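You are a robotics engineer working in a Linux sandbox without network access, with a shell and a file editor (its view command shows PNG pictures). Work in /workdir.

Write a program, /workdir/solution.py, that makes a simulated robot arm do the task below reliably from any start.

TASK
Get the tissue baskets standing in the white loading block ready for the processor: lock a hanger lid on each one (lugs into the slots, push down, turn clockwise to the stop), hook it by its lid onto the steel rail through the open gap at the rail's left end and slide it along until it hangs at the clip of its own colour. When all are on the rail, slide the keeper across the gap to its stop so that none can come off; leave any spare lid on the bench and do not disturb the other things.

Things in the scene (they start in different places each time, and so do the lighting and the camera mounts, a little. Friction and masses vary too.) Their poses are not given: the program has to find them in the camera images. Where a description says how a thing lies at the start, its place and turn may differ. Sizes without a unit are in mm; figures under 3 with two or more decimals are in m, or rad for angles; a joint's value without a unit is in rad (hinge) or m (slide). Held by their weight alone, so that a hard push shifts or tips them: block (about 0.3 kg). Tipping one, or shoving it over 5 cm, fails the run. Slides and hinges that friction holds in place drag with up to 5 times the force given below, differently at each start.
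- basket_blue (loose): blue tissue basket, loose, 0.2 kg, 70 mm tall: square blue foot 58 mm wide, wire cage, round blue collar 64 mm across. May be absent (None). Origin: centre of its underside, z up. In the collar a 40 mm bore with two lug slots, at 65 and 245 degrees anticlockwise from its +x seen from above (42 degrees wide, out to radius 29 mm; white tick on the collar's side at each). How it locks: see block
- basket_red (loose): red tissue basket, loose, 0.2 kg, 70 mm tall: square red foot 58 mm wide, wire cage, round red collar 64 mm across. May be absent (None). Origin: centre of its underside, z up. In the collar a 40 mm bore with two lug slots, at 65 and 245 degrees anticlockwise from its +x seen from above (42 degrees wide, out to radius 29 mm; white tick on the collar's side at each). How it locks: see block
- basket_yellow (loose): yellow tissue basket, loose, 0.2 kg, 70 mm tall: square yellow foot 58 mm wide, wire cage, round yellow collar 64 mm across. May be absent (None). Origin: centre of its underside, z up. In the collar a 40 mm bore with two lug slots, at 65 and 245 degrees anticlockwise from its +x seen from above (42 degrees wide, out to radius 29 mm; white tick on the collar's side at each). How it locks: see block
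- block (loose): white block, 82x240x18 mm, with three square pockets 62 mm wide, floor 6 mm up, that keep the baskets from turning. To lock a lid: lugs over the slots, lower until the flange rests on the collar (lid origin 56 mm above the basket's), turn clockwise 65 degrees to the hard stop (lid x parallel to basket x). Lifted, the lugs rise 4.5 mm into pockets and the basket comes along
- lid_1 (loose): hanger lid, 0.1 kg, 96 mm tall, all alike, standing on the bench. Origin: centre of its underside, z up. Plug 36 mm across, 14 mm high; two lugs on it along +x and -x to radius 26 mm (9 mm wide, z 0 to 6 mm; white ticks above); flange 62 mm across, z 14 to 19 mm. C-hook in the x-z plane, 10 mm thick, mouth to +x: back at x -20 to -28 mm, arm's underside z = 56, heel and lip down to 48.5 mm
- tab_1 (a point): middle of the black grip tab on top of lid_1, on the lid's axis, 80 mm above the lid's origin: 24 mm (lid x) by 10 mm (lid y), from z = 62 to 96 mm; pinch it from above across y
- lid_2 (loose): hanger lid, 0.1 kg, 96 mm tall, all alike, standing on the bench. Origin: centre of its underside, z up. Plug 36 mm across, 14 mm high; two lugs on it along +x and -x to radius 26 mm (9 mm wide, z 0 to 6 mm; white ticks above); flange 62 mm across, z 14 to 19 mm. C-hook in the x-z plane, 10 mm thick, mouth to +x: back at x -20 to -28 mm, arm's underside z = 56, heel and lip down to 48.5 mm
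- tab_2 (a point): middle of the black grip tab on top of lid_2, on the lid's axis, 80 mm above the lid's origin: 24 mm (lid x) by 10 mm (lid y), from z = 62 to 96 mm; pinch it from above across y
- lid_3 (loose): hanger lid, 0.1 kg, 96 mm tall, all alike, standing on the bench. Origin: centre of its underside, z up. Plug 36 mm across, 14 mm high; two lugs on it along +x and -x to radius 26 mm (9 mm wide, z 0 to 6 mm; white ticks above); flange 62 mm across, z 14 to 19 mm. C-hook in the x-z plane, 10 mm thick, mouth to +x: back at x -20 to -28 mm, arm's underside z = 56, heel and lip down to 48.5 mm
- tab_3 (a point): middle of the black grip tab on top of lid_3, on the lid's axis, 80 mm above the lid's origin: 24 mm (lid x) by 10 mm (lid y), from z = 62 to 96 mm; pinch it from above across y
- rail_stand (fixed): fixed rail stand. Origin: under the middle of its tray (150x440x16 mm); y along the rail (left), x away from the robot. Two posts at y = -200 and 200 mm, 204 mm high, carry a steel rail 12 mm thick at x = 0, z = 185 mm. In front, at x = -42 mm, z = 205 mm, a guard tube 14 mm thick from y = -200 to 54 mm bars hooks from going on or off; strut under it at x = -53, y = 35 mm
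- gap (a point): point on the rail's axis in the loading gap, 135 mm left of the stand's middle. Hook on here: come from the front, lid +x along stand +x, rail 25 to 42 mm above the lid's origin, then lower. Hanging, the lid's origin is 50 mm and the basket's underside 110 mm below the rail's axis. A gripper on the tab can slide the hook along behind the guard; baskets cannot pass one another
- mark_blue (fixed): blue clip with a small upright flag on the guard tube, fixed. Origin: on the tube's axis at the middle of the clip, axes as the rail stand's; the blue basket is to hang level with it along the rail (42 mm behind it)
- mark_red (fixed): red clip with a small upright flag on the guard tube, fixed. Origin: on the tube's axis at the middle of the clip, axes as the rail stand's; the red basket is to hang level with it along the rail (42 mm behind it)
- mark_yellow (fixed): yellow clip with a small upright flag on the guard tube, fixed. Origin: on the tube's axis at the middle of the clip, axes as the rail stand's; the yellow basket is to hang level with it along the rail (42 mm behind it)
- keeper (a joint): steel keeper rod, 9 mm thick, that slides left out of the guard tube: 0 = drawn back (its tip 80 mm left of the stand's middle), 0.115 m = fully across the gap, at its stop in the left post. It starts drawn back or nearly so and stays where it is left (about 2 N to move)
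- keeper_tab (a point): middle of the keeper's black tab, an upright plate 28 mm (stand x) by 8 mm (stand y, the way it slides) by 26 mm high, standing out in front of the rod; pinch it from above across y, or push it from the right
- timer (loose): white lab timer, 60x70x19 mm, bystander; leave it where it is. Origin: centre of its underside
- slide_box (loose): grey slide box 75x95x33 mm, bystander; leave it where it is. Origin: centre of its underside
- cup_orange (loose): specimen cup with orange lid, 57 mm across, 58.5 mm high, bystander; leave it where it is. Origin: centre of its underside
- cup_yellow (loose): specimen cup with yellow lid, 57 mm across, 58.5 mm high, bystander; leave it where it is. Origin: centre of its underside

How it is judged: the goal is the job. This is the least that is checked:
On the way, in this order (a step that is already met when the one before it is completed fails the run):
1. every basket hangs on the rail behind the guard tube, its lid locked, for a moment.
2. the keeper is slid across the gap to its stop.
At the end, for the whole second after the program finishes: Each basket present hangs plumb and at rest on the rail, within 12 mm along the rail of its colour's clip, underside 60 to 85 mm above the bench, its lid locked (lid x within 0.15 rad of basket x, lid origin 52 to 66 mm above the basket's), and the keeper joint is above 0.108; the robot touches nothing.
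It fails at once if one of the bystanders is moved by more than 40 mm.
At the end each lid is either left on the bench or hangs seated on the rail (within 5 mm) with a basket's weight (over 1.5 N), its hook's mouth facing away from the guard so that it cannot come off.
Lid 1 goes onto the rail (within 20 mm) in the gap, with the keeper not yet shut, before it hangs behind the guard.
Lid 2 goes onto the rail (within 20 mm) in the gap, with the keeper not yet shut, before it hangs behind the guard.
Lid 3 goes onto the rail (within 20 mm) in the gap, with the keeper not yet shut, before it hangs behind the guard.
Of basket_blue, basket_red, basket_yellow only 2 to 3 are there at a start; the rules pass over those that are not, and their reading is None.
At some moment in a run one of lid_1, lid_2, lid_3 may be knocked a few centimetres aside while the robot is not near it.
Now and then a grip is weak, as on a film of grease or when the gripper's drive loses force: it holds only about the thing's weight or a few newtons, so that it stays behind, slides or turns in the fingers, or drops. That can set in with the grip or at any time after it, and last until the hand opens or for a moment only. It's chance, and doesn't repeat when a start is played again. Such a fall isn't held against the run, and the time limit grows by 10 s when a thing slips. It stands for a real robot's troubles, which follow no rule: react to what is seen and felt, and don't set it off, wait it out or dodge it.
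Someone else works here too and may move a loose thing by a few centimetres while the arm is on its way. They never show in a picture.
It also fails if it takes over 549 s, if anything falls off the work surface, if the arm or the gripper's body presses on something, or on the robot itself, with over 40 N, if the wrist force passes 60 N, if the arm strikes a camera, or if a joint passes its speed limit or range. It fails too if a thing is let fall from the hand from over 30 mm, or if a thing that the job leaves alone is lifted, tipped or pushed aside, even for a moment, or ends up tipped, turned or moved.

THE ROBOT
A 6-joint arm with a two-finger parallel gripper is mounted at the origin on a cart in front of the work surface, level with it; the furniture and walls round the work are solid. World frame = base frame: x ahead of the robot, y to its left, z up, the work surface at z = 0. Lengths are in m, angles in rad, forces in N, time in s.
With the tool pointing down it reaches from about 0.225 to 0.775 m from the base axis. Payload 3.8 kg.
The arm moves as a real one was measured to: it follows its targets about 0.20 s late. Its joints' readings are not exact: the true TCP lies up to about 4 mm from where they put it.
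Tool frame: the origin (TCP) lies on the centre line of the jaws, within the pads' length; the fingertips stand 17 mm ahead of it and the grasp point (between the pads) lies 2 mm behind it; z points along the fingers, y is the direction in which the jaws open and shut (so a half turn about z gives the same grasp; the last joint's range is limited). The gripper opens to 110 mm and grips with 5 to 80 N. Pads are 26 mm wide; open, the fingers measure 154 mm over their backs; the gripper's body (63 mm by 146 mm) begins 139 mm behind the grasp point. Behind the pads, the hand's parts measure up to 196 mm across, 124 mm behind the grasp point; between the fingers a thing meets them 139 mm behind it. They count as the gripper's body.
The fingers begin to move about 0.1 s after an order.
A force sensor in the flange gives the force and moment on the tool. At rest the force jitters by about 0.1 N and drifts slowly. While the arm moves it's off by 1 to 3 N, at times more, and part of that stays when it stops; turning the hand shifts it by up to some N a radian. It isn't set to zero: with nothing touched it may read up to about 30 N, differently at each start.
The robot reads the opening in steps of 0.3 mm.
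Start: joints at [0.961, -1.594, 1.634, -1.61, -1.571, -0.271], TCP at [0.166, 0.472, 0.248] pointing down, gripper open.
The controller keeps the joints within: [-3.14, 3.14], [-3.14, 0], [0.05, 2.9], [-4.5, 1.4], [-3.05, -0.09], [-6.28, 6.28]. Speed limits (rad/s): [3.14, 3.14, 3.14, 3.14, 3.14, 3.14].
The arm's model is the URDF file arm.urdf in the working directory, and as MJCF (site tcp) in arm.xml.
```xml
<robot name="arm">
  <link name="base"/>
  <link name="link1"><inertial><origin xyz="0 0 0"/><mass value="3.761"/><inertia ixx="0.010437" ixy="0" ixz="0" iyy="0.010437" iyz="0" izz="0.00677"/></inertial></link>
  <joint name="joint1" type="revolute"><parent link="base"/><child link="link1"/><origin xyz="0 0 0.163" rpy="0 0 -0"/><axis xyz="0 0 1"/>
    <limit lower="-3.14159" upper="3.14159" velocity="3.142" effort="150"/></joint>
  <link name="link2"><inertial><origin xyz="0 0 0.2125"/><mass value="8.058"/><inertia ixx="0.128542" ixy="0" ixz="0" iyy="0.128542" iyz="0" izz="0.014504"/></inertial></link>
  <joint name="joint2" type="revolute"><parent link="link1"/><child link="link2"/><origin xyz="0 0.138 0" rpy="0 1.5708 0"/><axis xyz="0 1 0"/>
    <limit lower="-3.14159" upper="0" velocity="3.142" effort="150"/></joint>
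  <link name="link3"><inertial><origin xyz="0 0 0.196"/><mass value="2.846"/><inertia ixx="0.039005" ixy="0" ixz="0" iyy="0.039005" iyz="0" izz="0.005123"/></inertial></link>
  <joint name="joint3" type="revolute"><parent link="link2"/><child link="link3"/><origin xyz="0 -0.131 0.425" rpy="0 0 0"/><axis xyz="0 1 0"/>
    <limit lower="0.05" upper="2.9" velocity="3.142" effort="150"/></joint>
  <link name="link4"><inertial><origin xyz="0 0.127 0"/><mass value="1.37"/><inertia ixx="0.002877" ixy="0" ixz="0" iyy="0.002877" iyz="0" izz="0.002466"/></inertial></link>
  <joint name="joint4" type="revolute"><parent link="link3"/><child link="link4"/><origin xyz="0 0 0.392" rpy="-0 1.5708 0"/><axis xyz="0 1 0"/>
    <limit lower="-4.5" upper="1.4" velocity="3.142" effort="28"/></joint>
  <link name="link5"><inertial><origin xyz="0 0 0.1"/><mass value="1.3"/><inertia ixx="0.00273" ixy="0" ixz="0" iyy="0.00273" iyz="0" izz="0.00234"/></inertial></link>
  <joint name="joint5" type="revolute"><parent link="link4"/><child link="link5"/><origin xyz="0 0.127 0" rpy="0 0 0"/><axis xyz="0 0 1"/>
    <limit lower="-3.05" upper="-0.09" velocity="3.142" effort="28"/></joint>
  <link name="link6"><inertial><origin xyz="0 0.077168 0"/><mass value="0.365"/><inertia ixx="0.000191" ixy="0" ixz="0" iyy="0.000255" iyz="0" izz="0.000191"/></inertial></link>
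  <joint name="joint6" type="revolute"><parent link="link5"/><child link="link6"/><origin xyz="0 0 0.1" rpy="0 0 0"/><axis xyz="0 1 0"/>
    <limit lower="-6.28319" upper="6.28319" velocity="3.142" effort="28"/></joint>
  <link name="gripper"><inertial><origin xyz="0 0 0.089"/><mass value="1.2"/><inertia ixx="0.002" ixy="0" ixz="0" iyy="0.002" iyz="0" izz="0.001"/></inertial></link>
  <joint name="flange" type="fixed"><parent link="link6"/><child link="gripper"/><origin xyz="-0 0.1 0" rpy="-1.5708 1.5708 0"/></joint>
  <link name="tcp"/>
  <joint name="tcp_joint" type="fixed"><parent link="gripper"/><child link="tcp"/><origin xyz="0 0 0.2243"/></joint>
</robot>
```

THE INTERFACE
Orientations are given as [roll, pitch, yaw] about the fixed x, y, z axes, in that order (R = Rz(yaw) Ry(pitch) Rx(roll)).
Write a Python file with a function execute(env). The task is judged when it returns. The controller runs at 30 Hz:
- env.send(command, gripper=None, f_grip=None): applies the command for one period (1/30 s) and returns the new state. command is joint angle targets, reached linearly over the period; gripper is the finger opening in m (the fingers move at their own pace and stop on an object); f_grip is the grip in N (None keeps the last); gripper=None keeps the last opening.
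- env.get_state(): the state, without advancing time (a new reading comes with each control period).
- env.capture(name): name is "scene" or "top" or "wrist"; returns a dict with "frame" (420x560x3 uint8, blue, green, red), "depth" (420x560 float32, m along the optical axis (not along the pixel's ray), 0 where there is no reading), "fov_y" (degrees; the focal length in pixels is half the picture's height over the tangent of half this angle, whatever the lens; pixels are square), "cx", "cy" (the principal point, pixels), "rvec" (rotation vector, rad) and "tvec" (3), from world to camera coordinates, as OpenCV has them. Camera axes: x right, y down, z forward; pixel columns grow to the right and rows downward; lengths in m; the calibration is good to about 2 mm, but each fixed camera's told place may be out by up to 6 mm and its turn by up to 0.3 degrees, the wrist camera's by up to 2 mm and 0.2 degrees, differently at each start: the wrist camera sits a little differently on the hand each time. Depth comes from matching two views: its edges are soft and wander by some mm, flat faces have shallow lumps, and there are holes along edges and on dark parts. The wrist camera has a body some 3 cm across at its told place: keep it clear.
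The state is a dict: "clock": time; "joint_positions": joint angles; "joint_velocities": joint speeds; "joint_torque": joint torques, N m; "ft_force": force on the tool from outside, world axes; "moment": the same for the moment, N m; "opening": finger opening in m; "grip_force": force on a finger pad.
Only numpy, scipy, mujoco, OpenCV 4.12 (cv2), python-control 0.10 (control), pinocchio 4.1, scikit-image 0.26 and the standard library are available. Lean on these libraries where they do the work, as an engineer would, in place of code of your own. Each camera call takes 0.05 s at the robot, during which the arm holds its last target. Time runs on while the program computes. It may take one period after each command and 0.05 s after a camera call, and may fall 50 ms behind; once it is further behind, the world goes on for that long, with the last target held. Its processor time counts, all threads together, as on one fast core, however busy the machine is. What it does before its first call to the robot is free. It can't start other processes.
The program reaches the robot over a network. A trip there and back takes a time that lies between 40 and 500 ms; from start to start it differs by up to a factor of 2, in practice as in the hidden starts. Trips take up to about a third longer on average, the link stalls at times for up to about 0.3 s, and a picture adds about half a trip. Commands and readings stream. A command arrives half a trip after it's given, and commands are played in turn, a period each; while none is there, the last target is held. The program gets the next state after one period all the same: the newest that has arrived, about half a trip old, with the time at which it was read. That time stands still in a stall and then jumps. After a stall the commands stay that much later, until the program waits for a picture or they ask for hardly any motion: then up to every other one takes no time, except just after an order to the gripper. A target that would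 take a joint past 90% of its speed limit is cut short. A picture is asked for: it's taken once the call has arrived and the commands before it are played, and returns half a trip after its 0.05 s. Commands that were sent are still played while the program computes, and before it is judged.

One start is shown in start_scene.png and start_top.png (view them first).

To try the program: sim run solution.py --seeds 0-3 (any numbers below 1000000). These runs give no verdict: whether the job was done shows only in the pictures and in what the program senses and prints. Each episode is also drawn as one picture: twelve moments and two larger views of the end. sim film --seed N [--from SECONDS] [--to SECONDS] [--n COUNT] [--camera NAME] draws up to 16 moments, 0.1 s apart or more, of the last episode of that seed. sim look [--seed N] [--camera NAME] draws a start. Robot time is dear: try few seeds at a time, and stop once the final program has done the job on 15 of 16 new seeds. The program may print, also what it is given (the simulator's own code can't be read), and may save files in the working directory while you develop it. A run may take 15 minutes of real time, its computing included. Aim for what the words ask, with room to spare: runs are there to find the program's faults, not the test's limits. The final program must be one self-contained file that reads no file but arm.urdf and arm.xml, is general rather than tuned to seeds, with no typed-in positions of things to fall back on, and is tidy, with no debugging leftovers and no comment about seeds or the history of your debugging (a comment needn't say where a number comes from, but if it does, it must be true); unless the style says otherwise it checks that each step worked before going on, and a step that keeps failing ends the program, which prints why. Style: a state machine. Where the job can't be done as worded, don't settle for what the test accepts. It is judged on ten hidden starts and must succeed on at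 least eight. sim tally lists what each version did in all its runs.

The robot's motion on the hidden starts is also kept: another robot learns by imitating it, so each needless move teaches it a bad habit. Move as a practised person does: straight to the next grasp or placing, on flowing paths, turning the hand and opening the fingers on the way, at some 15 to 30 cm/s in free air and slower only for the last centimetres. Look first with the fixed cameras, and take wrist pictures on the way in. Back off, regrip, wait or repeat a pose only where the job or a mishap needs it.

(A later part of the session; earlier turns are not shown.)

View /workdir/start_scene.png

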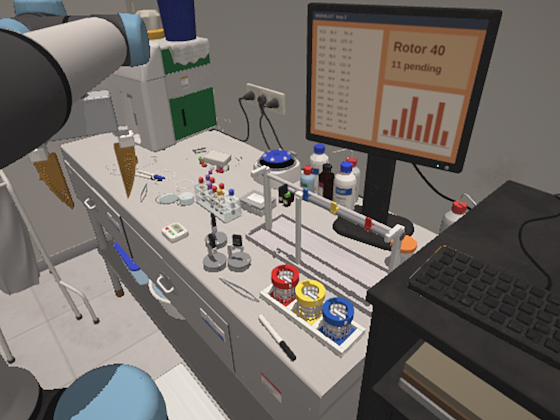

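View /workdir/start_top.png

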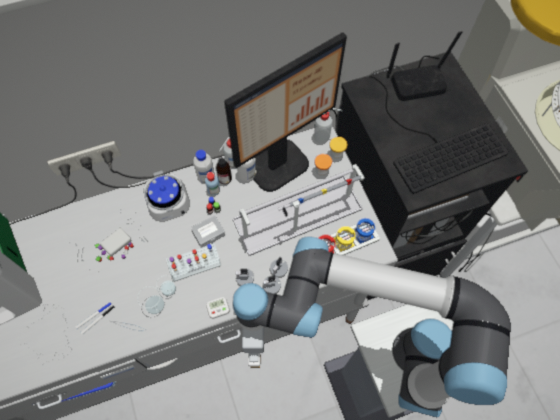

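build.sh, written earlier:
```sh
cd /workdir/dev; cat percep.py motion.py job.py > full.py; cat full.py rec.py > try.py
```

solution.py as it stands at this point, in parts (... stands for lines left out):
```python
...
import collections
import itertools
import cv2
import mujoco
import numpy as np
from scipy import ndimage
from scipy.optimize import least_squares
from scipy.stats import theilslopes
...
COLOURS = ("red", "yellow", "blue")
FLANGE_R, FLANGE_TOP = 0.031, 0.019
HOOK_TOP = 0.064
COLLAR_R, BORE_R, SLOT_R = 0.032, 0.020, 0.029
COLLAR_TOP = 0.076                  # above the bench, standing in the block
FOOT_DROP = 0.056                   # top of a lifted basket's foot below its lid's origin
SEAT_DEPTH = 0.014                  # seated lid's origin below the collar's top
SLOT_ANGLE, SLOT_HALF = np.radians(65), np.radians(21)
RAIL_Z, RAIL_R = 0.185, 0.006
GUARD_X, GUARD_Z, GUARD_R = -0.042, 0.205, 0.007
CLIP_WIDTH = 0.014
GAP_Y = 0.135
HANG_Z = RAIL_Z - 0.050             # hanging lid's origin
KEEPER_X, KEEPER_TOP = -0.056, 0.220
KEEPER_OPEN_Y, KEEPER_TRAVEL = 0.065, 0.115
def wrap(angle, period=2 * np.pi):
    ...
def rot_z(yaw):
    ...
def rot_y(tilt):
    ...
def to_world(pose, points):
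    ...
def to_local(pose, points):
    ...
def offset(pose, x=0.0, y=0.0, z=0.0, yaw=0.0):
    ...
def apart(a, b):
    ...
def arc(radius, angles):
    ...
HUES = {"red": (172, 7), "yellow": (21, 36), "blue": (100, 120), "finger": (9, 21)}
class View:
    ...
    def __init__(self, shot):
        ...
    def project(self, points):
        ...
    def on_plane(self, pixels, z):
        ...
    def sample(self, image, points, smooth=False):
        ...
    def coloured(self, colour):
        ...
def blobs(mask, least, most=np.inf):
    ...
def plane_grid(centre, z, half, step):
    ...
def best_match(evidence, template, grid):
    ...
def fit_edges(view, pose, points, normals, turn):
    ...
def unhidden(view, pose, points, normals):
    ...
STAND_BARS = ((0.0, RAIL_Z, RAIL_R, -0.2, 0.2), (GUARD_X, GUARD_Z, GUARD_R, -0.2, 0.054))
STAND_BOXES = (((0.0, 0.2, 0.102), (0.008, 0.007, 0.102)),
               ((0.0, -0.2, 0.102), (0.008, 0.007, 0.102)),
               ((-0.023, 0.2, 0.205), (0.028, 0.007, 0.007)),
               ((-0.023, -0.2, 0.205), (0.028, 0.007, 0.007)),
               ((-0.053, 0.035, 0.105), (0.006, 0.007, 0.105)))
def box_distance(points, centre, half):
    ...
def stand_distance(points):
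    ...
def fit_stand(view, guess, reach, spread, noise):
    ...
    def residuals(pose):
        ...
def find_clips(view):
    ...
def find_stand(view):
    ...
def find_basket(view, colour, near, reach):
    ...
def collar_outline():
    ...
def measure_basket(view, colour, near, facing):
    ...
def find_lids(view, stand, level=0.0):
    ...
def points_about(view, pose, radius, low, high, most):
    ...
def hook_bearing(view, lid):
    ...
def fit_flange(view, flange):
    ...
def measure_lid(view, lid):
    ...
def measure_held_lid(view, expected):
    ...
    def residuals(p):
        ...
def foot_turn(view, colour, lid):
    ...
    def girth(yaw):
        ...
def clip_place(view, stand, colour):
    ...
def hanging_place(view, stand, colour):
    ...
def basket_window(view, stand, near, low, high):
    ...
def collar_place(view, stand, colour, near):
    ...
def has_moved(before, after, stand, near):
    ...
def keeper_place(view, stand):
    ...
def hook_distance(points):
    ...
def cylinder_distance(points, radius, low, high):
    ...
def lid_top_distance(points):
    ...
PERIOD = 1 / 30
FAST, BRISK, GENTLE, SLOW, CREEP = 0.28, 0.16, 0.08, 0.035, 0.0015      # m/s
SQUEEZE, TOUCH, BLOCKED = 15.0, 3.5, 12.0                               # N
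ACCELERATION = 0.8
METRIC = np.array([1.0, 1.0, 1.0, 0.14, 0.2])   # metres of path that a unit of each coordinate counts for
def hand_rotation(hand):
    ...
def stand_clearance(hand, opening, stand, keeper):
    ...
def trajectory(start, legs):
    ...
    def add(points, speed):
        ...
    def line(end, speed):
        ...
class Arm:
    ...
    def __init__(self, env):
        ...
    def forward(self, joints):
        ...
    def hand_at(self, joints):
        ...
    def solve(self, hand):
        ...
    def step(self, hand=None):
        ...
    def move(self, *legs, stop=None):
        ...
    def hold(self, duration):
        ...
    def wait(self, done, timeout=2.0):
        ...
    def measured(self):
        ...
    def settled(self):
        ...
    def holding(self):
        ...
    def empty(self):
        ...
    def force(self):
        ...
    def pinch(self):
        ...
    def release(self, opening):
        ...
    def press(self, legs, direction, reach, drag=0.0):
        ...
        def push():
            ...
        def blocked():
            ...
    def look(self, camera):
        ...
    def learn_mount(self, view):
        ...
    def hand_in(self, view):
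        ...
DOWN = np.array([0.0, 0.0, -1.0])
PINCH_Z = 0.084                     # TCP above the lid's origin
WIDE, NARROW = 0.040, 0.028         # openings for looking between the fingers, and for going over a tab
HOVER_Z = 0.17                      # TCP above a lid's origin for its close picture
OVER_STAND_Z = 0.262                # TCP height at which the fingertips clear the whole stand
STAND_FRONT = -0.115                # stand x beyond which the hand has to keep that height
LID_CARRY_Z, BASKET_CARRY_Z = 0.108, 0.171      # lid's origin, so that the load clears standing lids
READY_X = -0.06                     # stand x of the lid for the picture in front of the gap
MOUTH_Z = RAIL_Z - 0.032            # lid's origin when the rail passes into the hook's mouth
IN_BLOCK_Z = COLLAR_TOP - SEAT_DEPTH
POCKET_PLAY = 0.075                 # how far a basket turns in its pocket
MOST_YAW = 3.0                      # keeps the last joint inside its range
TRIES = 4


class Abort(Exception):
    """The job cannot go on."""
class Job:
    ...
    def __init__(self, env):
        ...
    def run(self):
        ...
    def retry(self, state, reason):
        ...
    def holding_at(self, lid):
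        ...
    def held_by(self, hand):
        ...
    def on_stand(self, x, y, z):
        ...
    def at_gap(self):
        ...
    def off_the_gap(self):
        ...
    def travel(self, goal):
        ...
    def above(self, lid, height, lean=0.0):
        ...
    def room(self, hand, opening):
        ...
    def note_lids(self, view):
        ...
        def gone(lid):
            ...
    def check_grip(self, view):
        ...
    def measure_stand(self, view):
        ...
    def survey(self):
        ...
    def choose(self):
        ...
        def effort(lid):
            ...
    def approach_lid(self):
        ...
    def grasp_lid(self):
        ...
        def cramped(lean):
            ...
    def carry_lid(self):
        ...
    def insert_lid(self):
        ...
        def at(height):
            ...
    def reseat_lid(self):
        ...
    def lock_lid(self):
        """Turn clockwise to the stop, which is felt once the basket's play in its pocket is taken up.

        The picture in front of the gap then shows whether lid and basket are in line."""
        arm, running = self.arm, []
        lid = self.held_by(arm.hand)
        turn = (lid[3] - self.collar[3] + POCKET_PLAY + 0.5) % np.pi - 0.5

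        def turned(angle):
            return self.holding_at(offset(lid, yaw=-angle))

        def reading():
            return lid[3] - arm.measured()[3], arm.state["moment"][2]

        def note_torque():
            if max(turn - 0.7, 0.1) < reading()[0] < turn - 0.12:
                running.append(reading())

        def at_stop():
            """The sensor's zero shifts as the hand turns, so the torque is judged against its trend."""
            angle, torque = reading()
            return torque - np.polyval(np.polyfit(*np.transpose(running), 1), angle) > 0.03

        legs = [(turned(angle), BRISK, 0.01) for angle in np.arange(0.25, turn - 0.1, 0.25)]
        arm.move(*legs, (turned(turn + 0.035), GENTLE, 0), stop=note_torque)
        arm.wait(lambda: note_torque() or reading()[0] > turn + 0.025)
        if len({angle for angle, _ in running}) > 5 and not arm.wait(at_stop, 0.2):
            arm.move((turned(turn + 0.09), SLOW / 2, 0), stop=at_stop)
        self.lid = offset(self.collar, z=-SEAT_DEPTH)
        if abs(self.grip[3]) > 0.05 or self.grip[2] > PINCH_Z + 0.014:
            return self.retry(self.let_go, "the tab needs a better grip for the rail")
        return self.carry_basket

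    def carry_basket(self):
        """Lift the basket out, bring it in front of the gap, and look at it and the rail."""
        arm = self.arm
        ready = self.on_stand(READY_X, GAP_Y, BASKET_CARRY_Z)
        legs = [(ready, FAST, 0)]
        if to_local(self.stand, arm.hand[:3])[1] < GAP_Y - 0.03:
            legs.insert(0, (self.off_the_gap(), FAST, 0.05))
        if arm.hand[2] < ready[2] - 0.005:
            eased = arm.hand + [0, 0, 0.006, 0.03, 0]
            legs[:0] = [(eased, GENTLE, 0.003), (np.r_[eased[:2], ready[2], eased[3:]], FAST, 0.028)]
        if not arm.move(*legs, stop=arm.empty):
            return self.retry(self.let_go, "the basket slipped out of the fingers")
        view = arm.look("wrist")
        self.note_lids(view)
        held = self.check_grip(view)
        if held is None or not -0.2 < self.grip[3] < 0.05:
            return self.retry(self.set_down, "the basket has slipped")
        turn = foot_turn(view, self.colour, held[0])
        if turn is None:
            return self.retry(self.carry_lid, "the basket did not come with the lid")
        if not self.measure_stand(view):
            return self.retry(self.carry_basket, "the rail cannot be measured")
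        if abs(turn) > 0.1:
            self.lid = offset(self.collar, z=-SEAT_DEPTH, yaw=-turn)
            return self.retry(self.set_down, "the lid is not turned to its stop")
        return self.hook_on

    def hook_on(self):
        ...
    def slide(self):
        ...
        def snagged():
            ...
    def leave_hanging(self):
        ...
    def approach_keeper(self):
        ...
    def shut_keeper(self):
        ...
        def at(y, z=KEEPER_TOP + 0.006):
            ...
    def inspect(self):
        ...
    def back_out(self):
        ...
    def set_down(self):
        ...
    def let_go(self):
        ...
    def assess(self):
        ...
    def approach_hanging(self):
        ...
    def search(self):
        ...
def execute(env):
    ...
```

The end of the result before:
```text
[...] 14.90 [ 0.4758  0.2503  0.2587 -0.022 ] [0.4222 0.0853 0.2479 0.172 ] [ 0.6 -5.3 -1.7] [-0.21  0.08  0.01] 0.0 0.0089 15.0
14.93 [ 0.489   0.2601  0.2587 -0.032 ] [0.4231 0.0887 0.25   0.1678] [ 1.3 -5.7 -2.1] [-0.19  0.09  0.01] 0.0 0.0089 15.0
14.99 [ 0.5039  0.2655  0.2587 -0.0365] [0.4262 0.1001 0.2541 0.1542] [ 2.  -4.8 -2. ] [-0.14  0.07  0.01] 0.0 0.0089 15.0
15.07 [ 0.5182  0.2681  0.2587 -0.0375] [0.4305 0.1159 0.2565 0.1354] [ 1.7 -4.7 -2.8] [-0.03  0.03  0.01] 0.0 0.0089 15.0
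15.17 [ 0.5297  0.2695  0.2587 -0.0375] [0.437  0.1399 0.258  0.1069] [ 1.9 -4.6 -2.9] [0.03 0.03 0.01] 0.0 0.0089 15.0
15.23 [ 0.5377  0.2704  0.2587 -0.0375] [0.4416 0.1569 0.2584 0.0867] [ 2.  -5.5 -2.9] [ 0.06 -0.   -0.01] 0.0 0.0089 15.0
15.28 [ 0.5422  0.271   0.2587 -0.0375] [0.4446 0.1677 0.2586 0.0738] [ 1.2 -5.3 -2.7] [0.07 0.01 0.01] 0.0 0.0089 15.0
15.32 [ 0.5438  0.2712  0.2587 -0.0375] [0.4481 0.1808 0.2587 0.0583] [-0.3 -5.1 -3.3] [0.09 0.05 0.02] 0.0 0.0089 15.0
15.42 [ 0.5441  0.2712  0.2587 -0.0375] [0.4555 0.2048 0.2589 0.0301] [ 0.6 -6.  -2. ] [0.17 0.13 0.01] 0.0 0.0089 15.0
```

```bash
cd /workdir && python - <<'E'
p='dev/job.py'
s=open(p).read()
old=s[s.index("        legs = [(turned(angle), BRISK, 0.01) for angle"):s.index("        self.lid = offset(self.collar, z=-SEAT_DEPTH)\n        if abs(self.grip[3])")]
new='''        legs = [(turned(angle), BRISK, 0.01) for angle in np.arange(0.25, turn - 0.1, 0.25)]
        arm.move(*legs, (turned(turn), GENTLE, 0), stop=note_torque)
        arm.wait(lambda: note_torque() or reading()[0] > turn - 0.008)
        if len({angle for angle, _ in running}) > 5 and not arm.wait(at_stop, 0.2):
            arm.move((turned(turn + 0.025), SLOW / 4, 0), stop=at_stop)     # more would twist the block
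'''
s=s.replace(old,new).replace("POCKET_PLAY = 0.075 ","POCKET_PLAY = 0.065 ").replace("angle) > 0.03\n","angle) > 0.025\n")
open(p,'w').write(s)
E
grep -n "POCKET_PLAY\|> 0.025" dev/job.py; sh dev/build.sh; cp dev/full.py solution.py
sed 's/^        if turn is None:$/        print("foot", turn)\n        if turn is None:/' dev/try.py > dev/try2.py; sim run dev/try2.py --seeds 25,28,24 2>&1 | tail -40; sim tally | tail -1
```

```text
15:POCKET_PLAY = 0.065                 # how far a basket turns in its pocket
276:        turn = (lid[3] - self.collar[3] + POCKET_PLAY + 0.5) % np.pi - 0.5
291:            return torque - np.polyval(np.polyfit(*np.transpose(running), 1), angle) > 0.025
seed 25: ran (73.86 s, 0.22 s of it while the program computed)
  peaks (forces smoothed over 0.04 s; joint_speed as a share of its limit): {'wrist_N': 34.43, 'joint_speed': 0.56}
  printed:
    foot -5.811537192620228e-05
    foot -6.0439643262226975e-05
    foot -6.295203578972686e-05
    Done: every basket hangs at its clip and the keeper is shut.
    saved data/run_30795_3783.pkl
seed 28: ran (62.25 s, 0.28 s of it while the program computed)
  peaks (forces smoothed over 0.04 s; joint_speed as a share of its limit): {'wrist_N': 18.68, 'joint_speed': 0.66}; upsets: ['lid_2 knocked at 49.1 s']
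  printed:
    foot -4.947464933146311e-05
    foot -4.1562882098159625e-05
    Done: every basket hangs at its clip and the keeper is shut.
    saved data/run_30749_3778.pkl
seed 24: ran (72.63 s, 0.28 s of it while the program computed)
  peaks (forces smoothed over 0.04 s; joint_speed as a share of its limit): {'wrist_N': 17.98, 'joint_speed': 0.64}; upsets: ['lid_1 was moved 35 mm at 2.6 s', 'lid_2 knocked at 34.9 s']
  printed:
    foot -5.6918881299978856e-05
    foot -5.724250694146064e-05
    foot -5.87083409521889e-05
    Done: every basket hangs at its clip and the keeper is shut.
    saved data/run_30805_3780.pkl
seed 24 drawn, picture: /workdir/pics/film_66_24.png
seed 25 drawn, picture: /workdir/pics/film_66_25.png
seed 28 drawn, picture: /workdir/pics/film_66_28.png
3 run
The program as it stands hasn't run.
```

```bash
cd /workdir && sim tally | tail -3; cd dev; python pl.py data/run_30795_3783.pkl
```

View /workdir/pics/p.png

```text
version 18, dev/try.py: 2 runs, on seeds 25,28; peak wrist force 19 N, highest fall 0 mm, largest shift of a thing to be left alone 5 mm
version 19, dev/try2.py: 3 runs, on seeds 24-25,28; peak wrist force 34 N, highest fall 0 mm, largest shift of a thing to be left alone 0 mm
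The program as it stands hasn't run.
```

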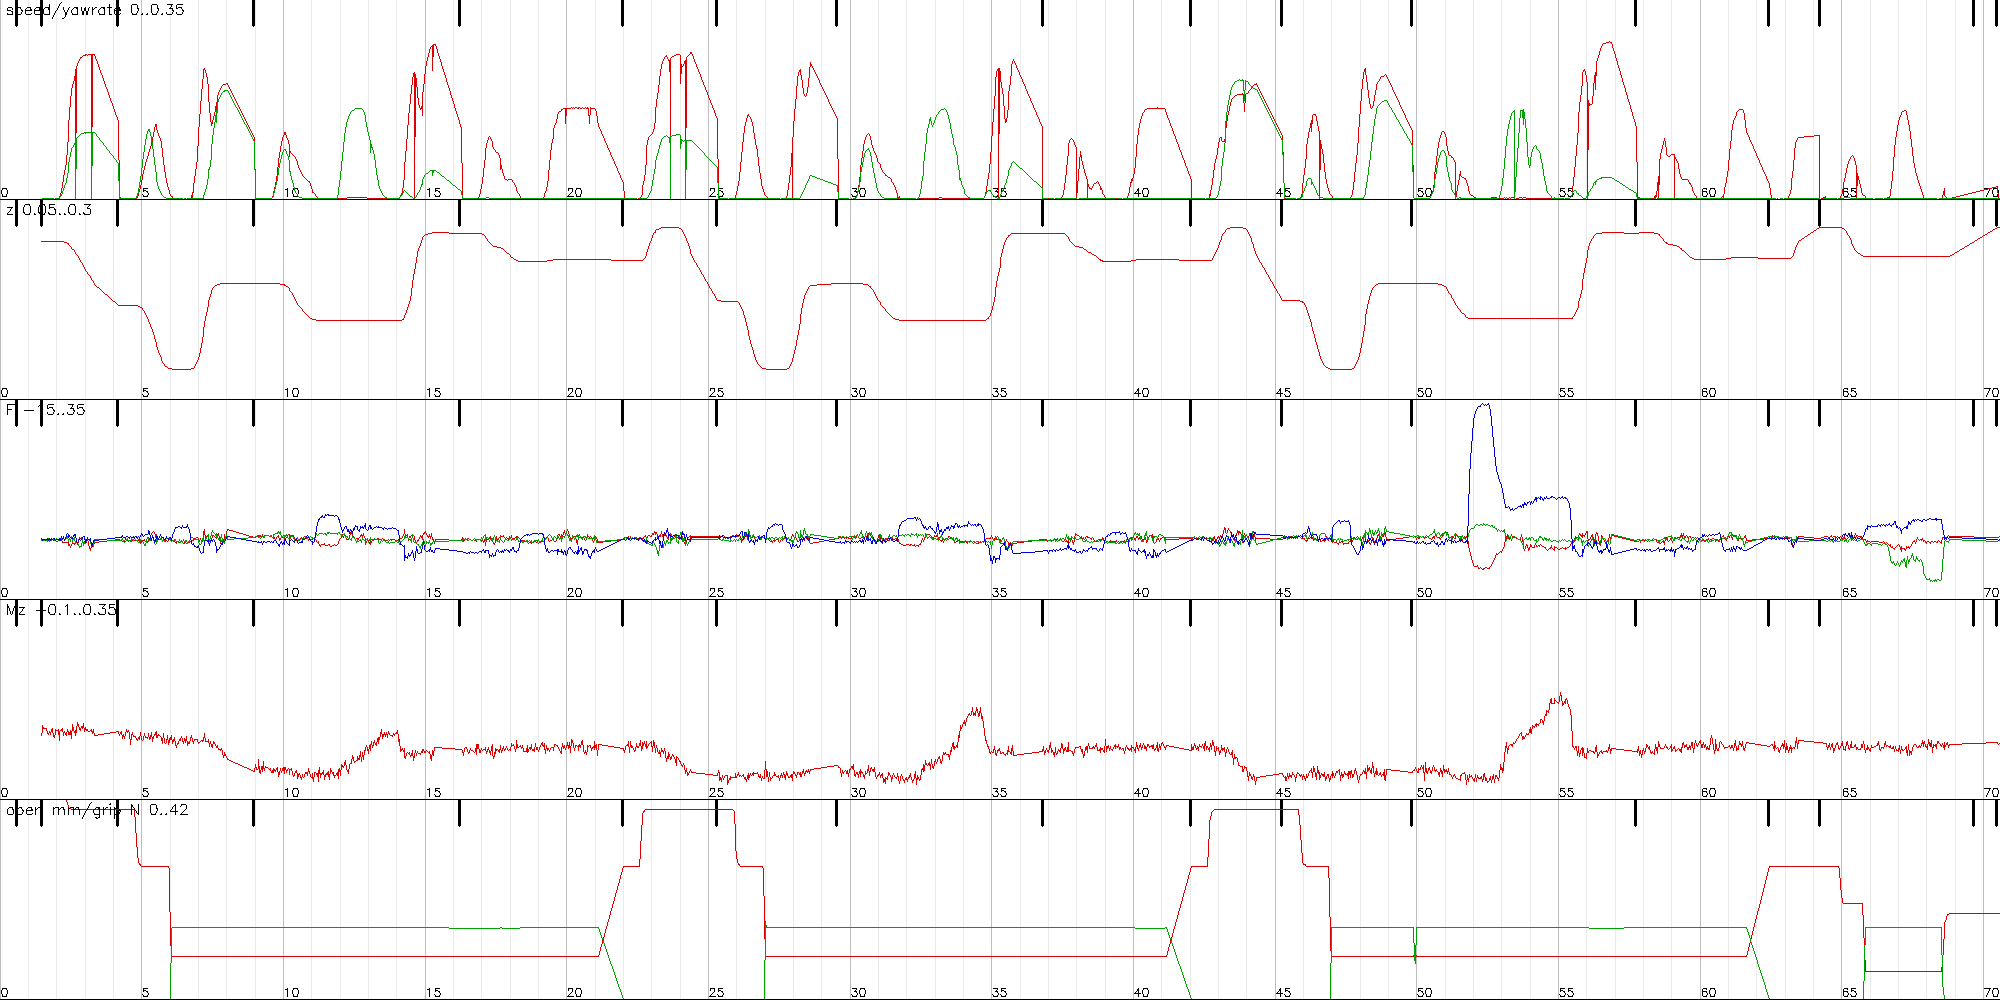

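```bash
cd /workdir && sim run solution.py --seeds 32-39 2>&1 | grep -v drawn; sim tally | tail -1
```

```text
seed 32: ran (54.94 s, 0.18 s of it while the program computed)
  peaks (forces smoothed over 0.04 s; joint_speed as a share of its limit): {'wrist_N': 15.63, 'joint_speed': 0.65}; upsets: ['lid_3 knocked at 29.2 s']
  printed:
    Done: every basket hangs at its clip and the keeper is shut.
seed 33: ran (84.74 s, 0.12 s of it while the program computed)
  peaks (forces smoothed over 0.04 s; joint_speed as a share of its limit): {'wrist_N': 13.68, 'joint_speed': 0.55}; upsets: ['lid_1 was moved 18 mm at 3.5 s', 'lid_1 knocked at 67.9 s']
  printed:
    Done: every basket hangs at its clip and the keeper is shut.
seed 34: ran (69.48 s, 0.12 s of it while the program computed)
  peaks (forces smoothed over 0.04 s; joint_speed as a share of its limit): {'wrist_N': 12.46, 'joint_speed': 0.66}
  printed:
    Done: every basket hangs at its clip and the keeper is shut.
seed 35: ran (47.46 s, 0.14 s of it while the program computed)
  peaks (forces smoothed over 0.04 s; joint_speed as a share of its limit): {'wrist_N': 10.14, 'joint_speed': 0.57}; upsets: ['lid_3 was moved 22 mm at 2.4 s']
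  printed:
    Done: every basket hangs at its clip and the keeper is shut.
seed 36: ran (70.0 s, 0.16 s of it while the program computed)
  peaks (forces smoothed over 0.04 s; joint_speed as a share of its limit): {'wrist_N': 14.28, 'joint_speed': 0.65}; upsets: ['lid_2 knocked at 61.2 s']
  printed:
    Done: every basket hangs at its clip and the keeper is shut.
seed 37: ran (55.99 s, 0.17 s of it while the program computed)
  peaks (forces smoothed over 0.04 s; joint_speed as a share of its limit): {'wrist_N': 17.25, 'joint_speed': 0.65}
  printed:
    Done: every basket hangs at its clip and the keeper is shut.
seed 38: ran (55.15 s, 0.16 s of it while the program computed)
  peaks (forces smoothed over 0.04 s; joint_speed as a share of its limit): {'wrist_N': 17.92, 'joint_speed': 0.56}; upsets: ['lid_1 was moved 34 mm at 3.2 s']
  printed:
    Done: every basket hangs at its clip and the keeper is shut.
seed 39: ran (57.04 s, 0.12 s of it while the program computed)
  peaks (forces smoothed over 0.04 s; joint_speed as a share of its limit): {'wrist_N': 21.24, 'joint_speed': 0.62}
  printed:
    Done: every basket hangs at its clip and the keeper is shut.
8 run
version 20, solution.py as it stands: 8 runs, on seeds 32-39; peak wrist force 21 N, highest fall 0 mm, largest shift of a thing to be left alone 0 mm
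```

```bash
cd /workdir && sim run solution.py --seeds 40-47 2>&1 | grep -v drawn; sim tally | tail -1
```

```text
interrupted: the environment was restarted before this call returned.
```

Call bash:
```json
{"restart": true}
```

```bash
cd /workdir; cmp solution.py dev/full.py && echo same; python -m py_compile solution.py && echo compiles; grep -n "print(\|seed\|pickle\|open(" solution.py; timeout 60 sim tally | tail -4; ls -lt pics | head -14; pgrep -af "sim run"
```

```text
same
compiles
811:        print(f"{self.arm.state['clock']:.1f} s: {reason}")
1179:        print("Done: every basket hangs at its clip and the keeper is shut.")
1255:        print(f"Stopped: {reason}")
version 17, solution.py: 8 runs, on seeds 24-31; peak wrist force 18 N, highest fall 29 mm, largest shift of a thing to be left alone 14 mm
version 18, dev/try.py: 2 runs, on seeds 25,28; peak wrist force 19 N, highest fall 0 mm, largest shift of a thing to be left alone 5 mm
version 19, dev/try2.py: 3 runs, on seeds 24-25,28; peak wrist force 34 N, highest fall 0 mm, largest shift of a thing to be left alone 0 mm
version 20, solution.py as it stands: 16 runs, on seeds 32-47; peak wrist force 44 N, highest fall 1 mm, largest shift of a thing to be left alone 2 mm
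total 77684
-rw-r--r-- 1 agent agent  847598 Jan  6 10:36 film_74_39.png
-rw-r--r-- 1 agent agent  807014 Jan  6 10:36 film_74_38.png
-rw-r--r-- 1 agent agent  819561 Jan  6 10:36 film_74_37.png
-rw-r--r-- 1 agent agent  873756 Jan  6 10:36 film_74_36.png
-rw-r--r-- 1 agent agent  836158 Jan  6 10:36 film_74_35.png
-rw-r--r-- 1 agent agent  890067 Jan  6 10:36 film_74_34.png
-rw-r--r-- 1 agent agent  859143 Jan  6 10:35 film_74_33.png
-rw-r--r-- 1 agent agent  848531 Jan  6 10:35 film_74_32.png
-rw-r--r-- 1 agent agent  353667 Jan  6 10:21 p.png
-rw-r--r-- 1 agent agent  855177 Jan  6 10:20 film_66_28.png
-rw-r--r-- 1 agent agent  880029 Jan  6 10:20 film_66_25.png
-rw-r--r-- 1 agent agent  875471 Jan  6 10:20 film_66_24.png
-rw-r--r-- 1 agent agent  854715 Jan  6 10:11 film_63_28.png
```

```bash
cd /workdir && for f in $(grep -ls "seed 4[0-7]: ran" /tmp/bash_jobs.$UID/*/stdout 2>/dev/null); do echo $f; cat $f; done; for s in 40 41 42 43 44 45 46 47; do timeout 25 sim film --seed $s --n 2 --camera scene; done
```

```text
picture: /workdir/pics/part_18_40.png
picture: /workdir/pics/part_19_41.png
picture: /workdir/pics/part_20_42.png
picture: /workdir/pics/part_21_43.png
picture: /workdir/pics/part_22_44.png
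picture: /workdir/pics/part_23_45.png
picture: /workdir/pics/part_24_46.png
picture: /workdir/pics/part_25_47.png
```

```bash
cd /workdir && python - <<'E'
import cv2,numpy as np
t=[]
for i,s in enumerate(range(40,48)):
    im=cv2.imread(f'pics/part_{18+i}_{s}.png')
    o=cv2.resize(im[150:420,760:1090],None,fx=2,fy=2,interpolation=cv2.INTER_CUBIC)
    o[:24,:110]=im[:24,600:710]
    cv2.putText(o,str(s),(5,55),0,1,(0,255,255),2);t.append(o)
for k in (0,1):
    q=t[4*k:4*k+4]
    cv2.imwrite(f'pics/ov{k}.png',np.vstack([np.hstack(q[:2]),np.hstack(q[2:])]))
E
```

View /workdir/pics/ov0.png

View /workdir/pics/ov1.png

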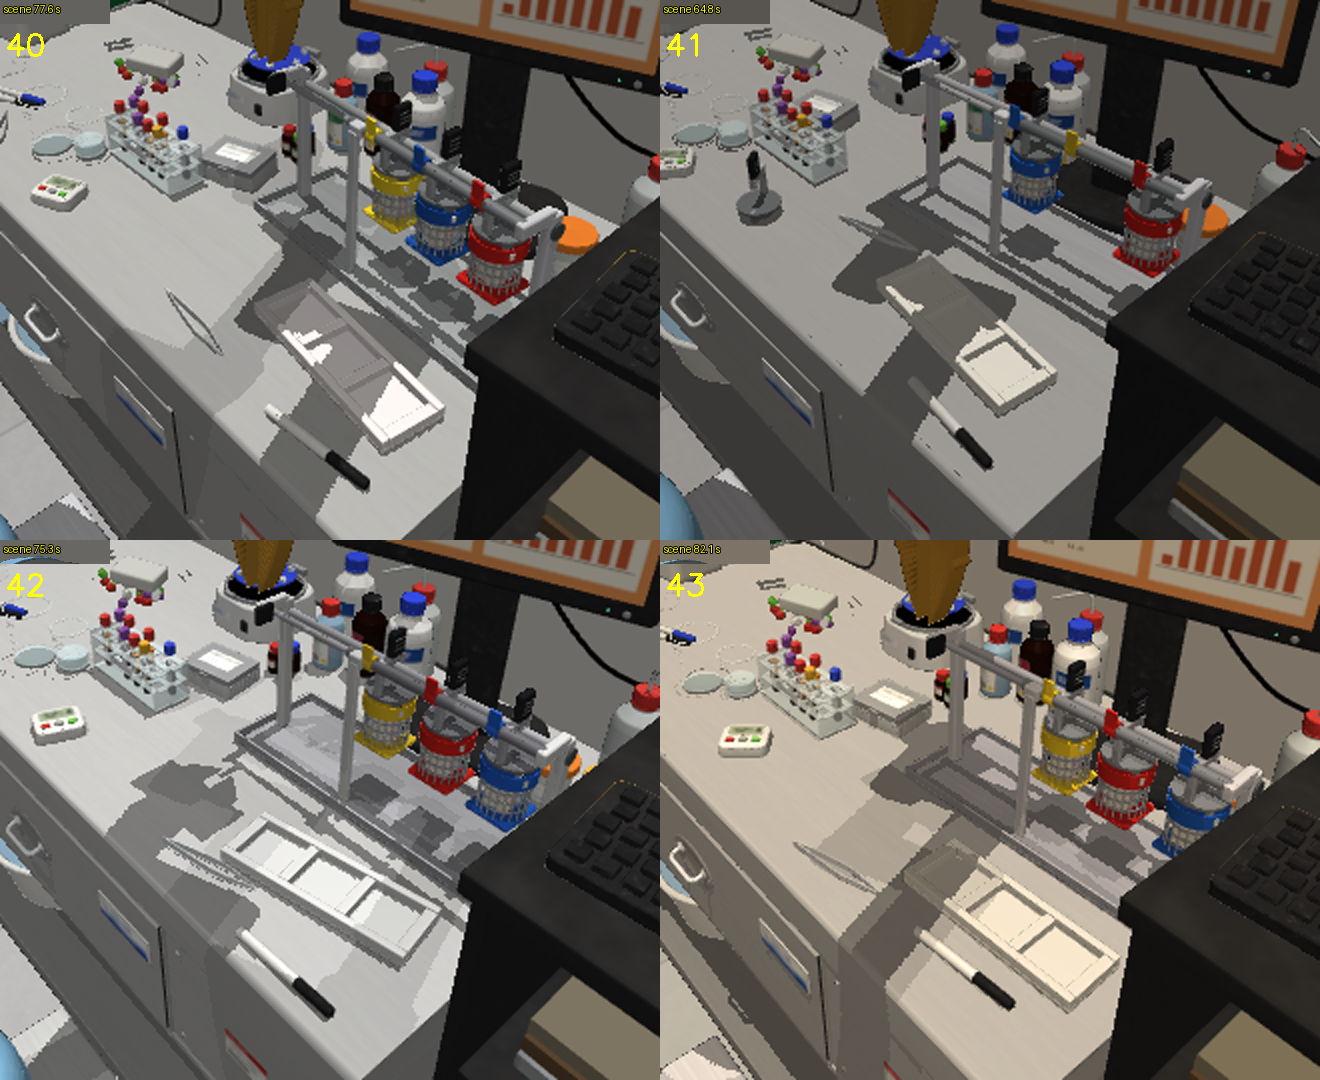

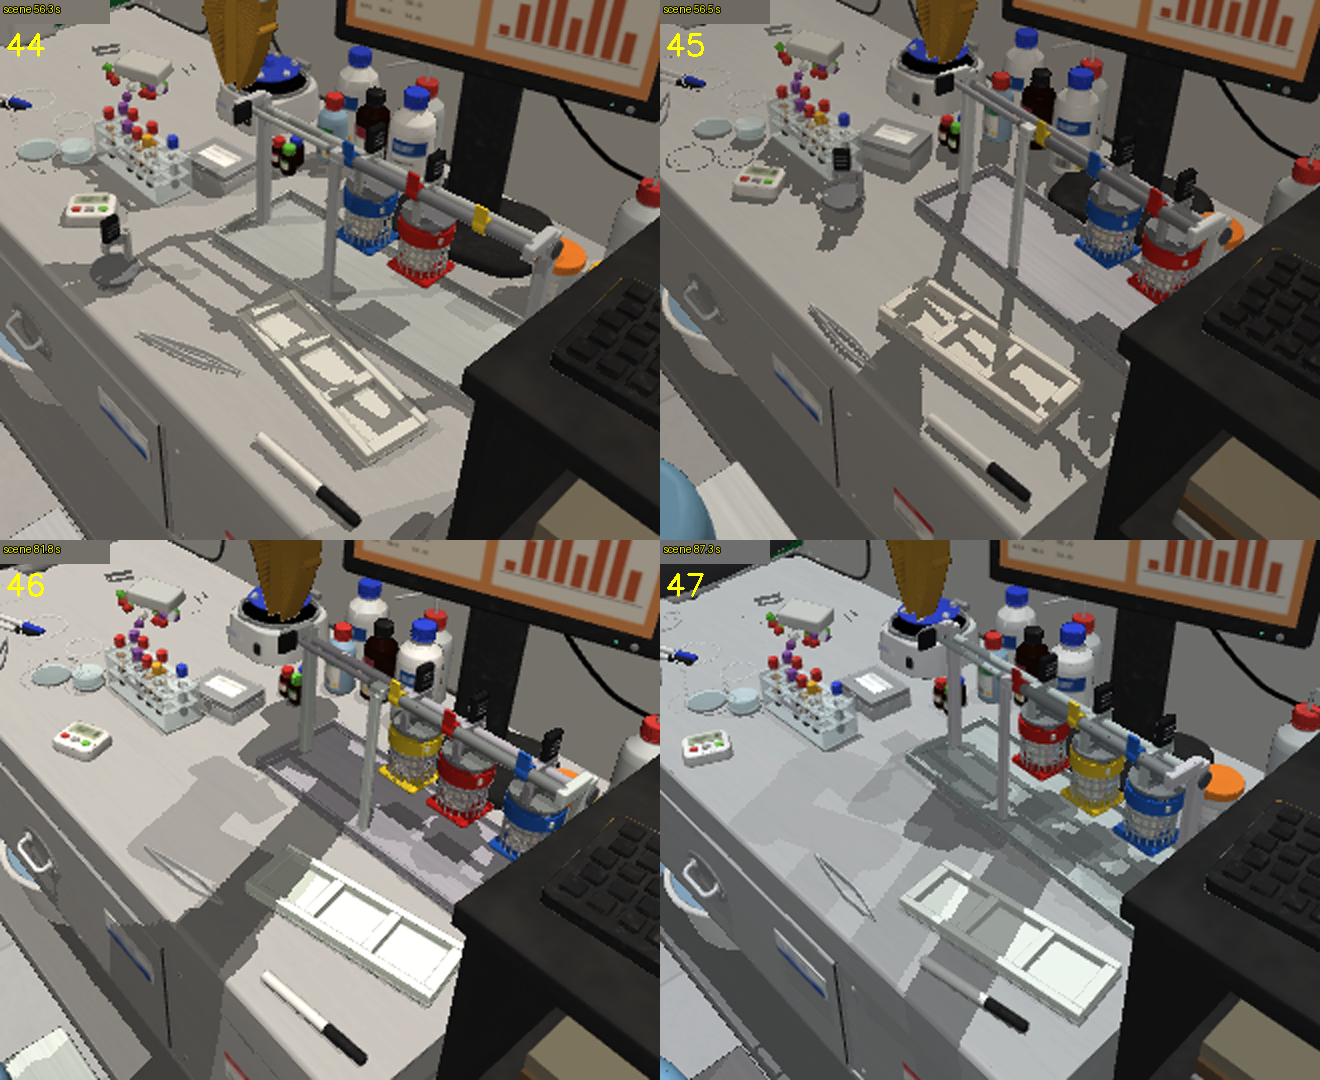

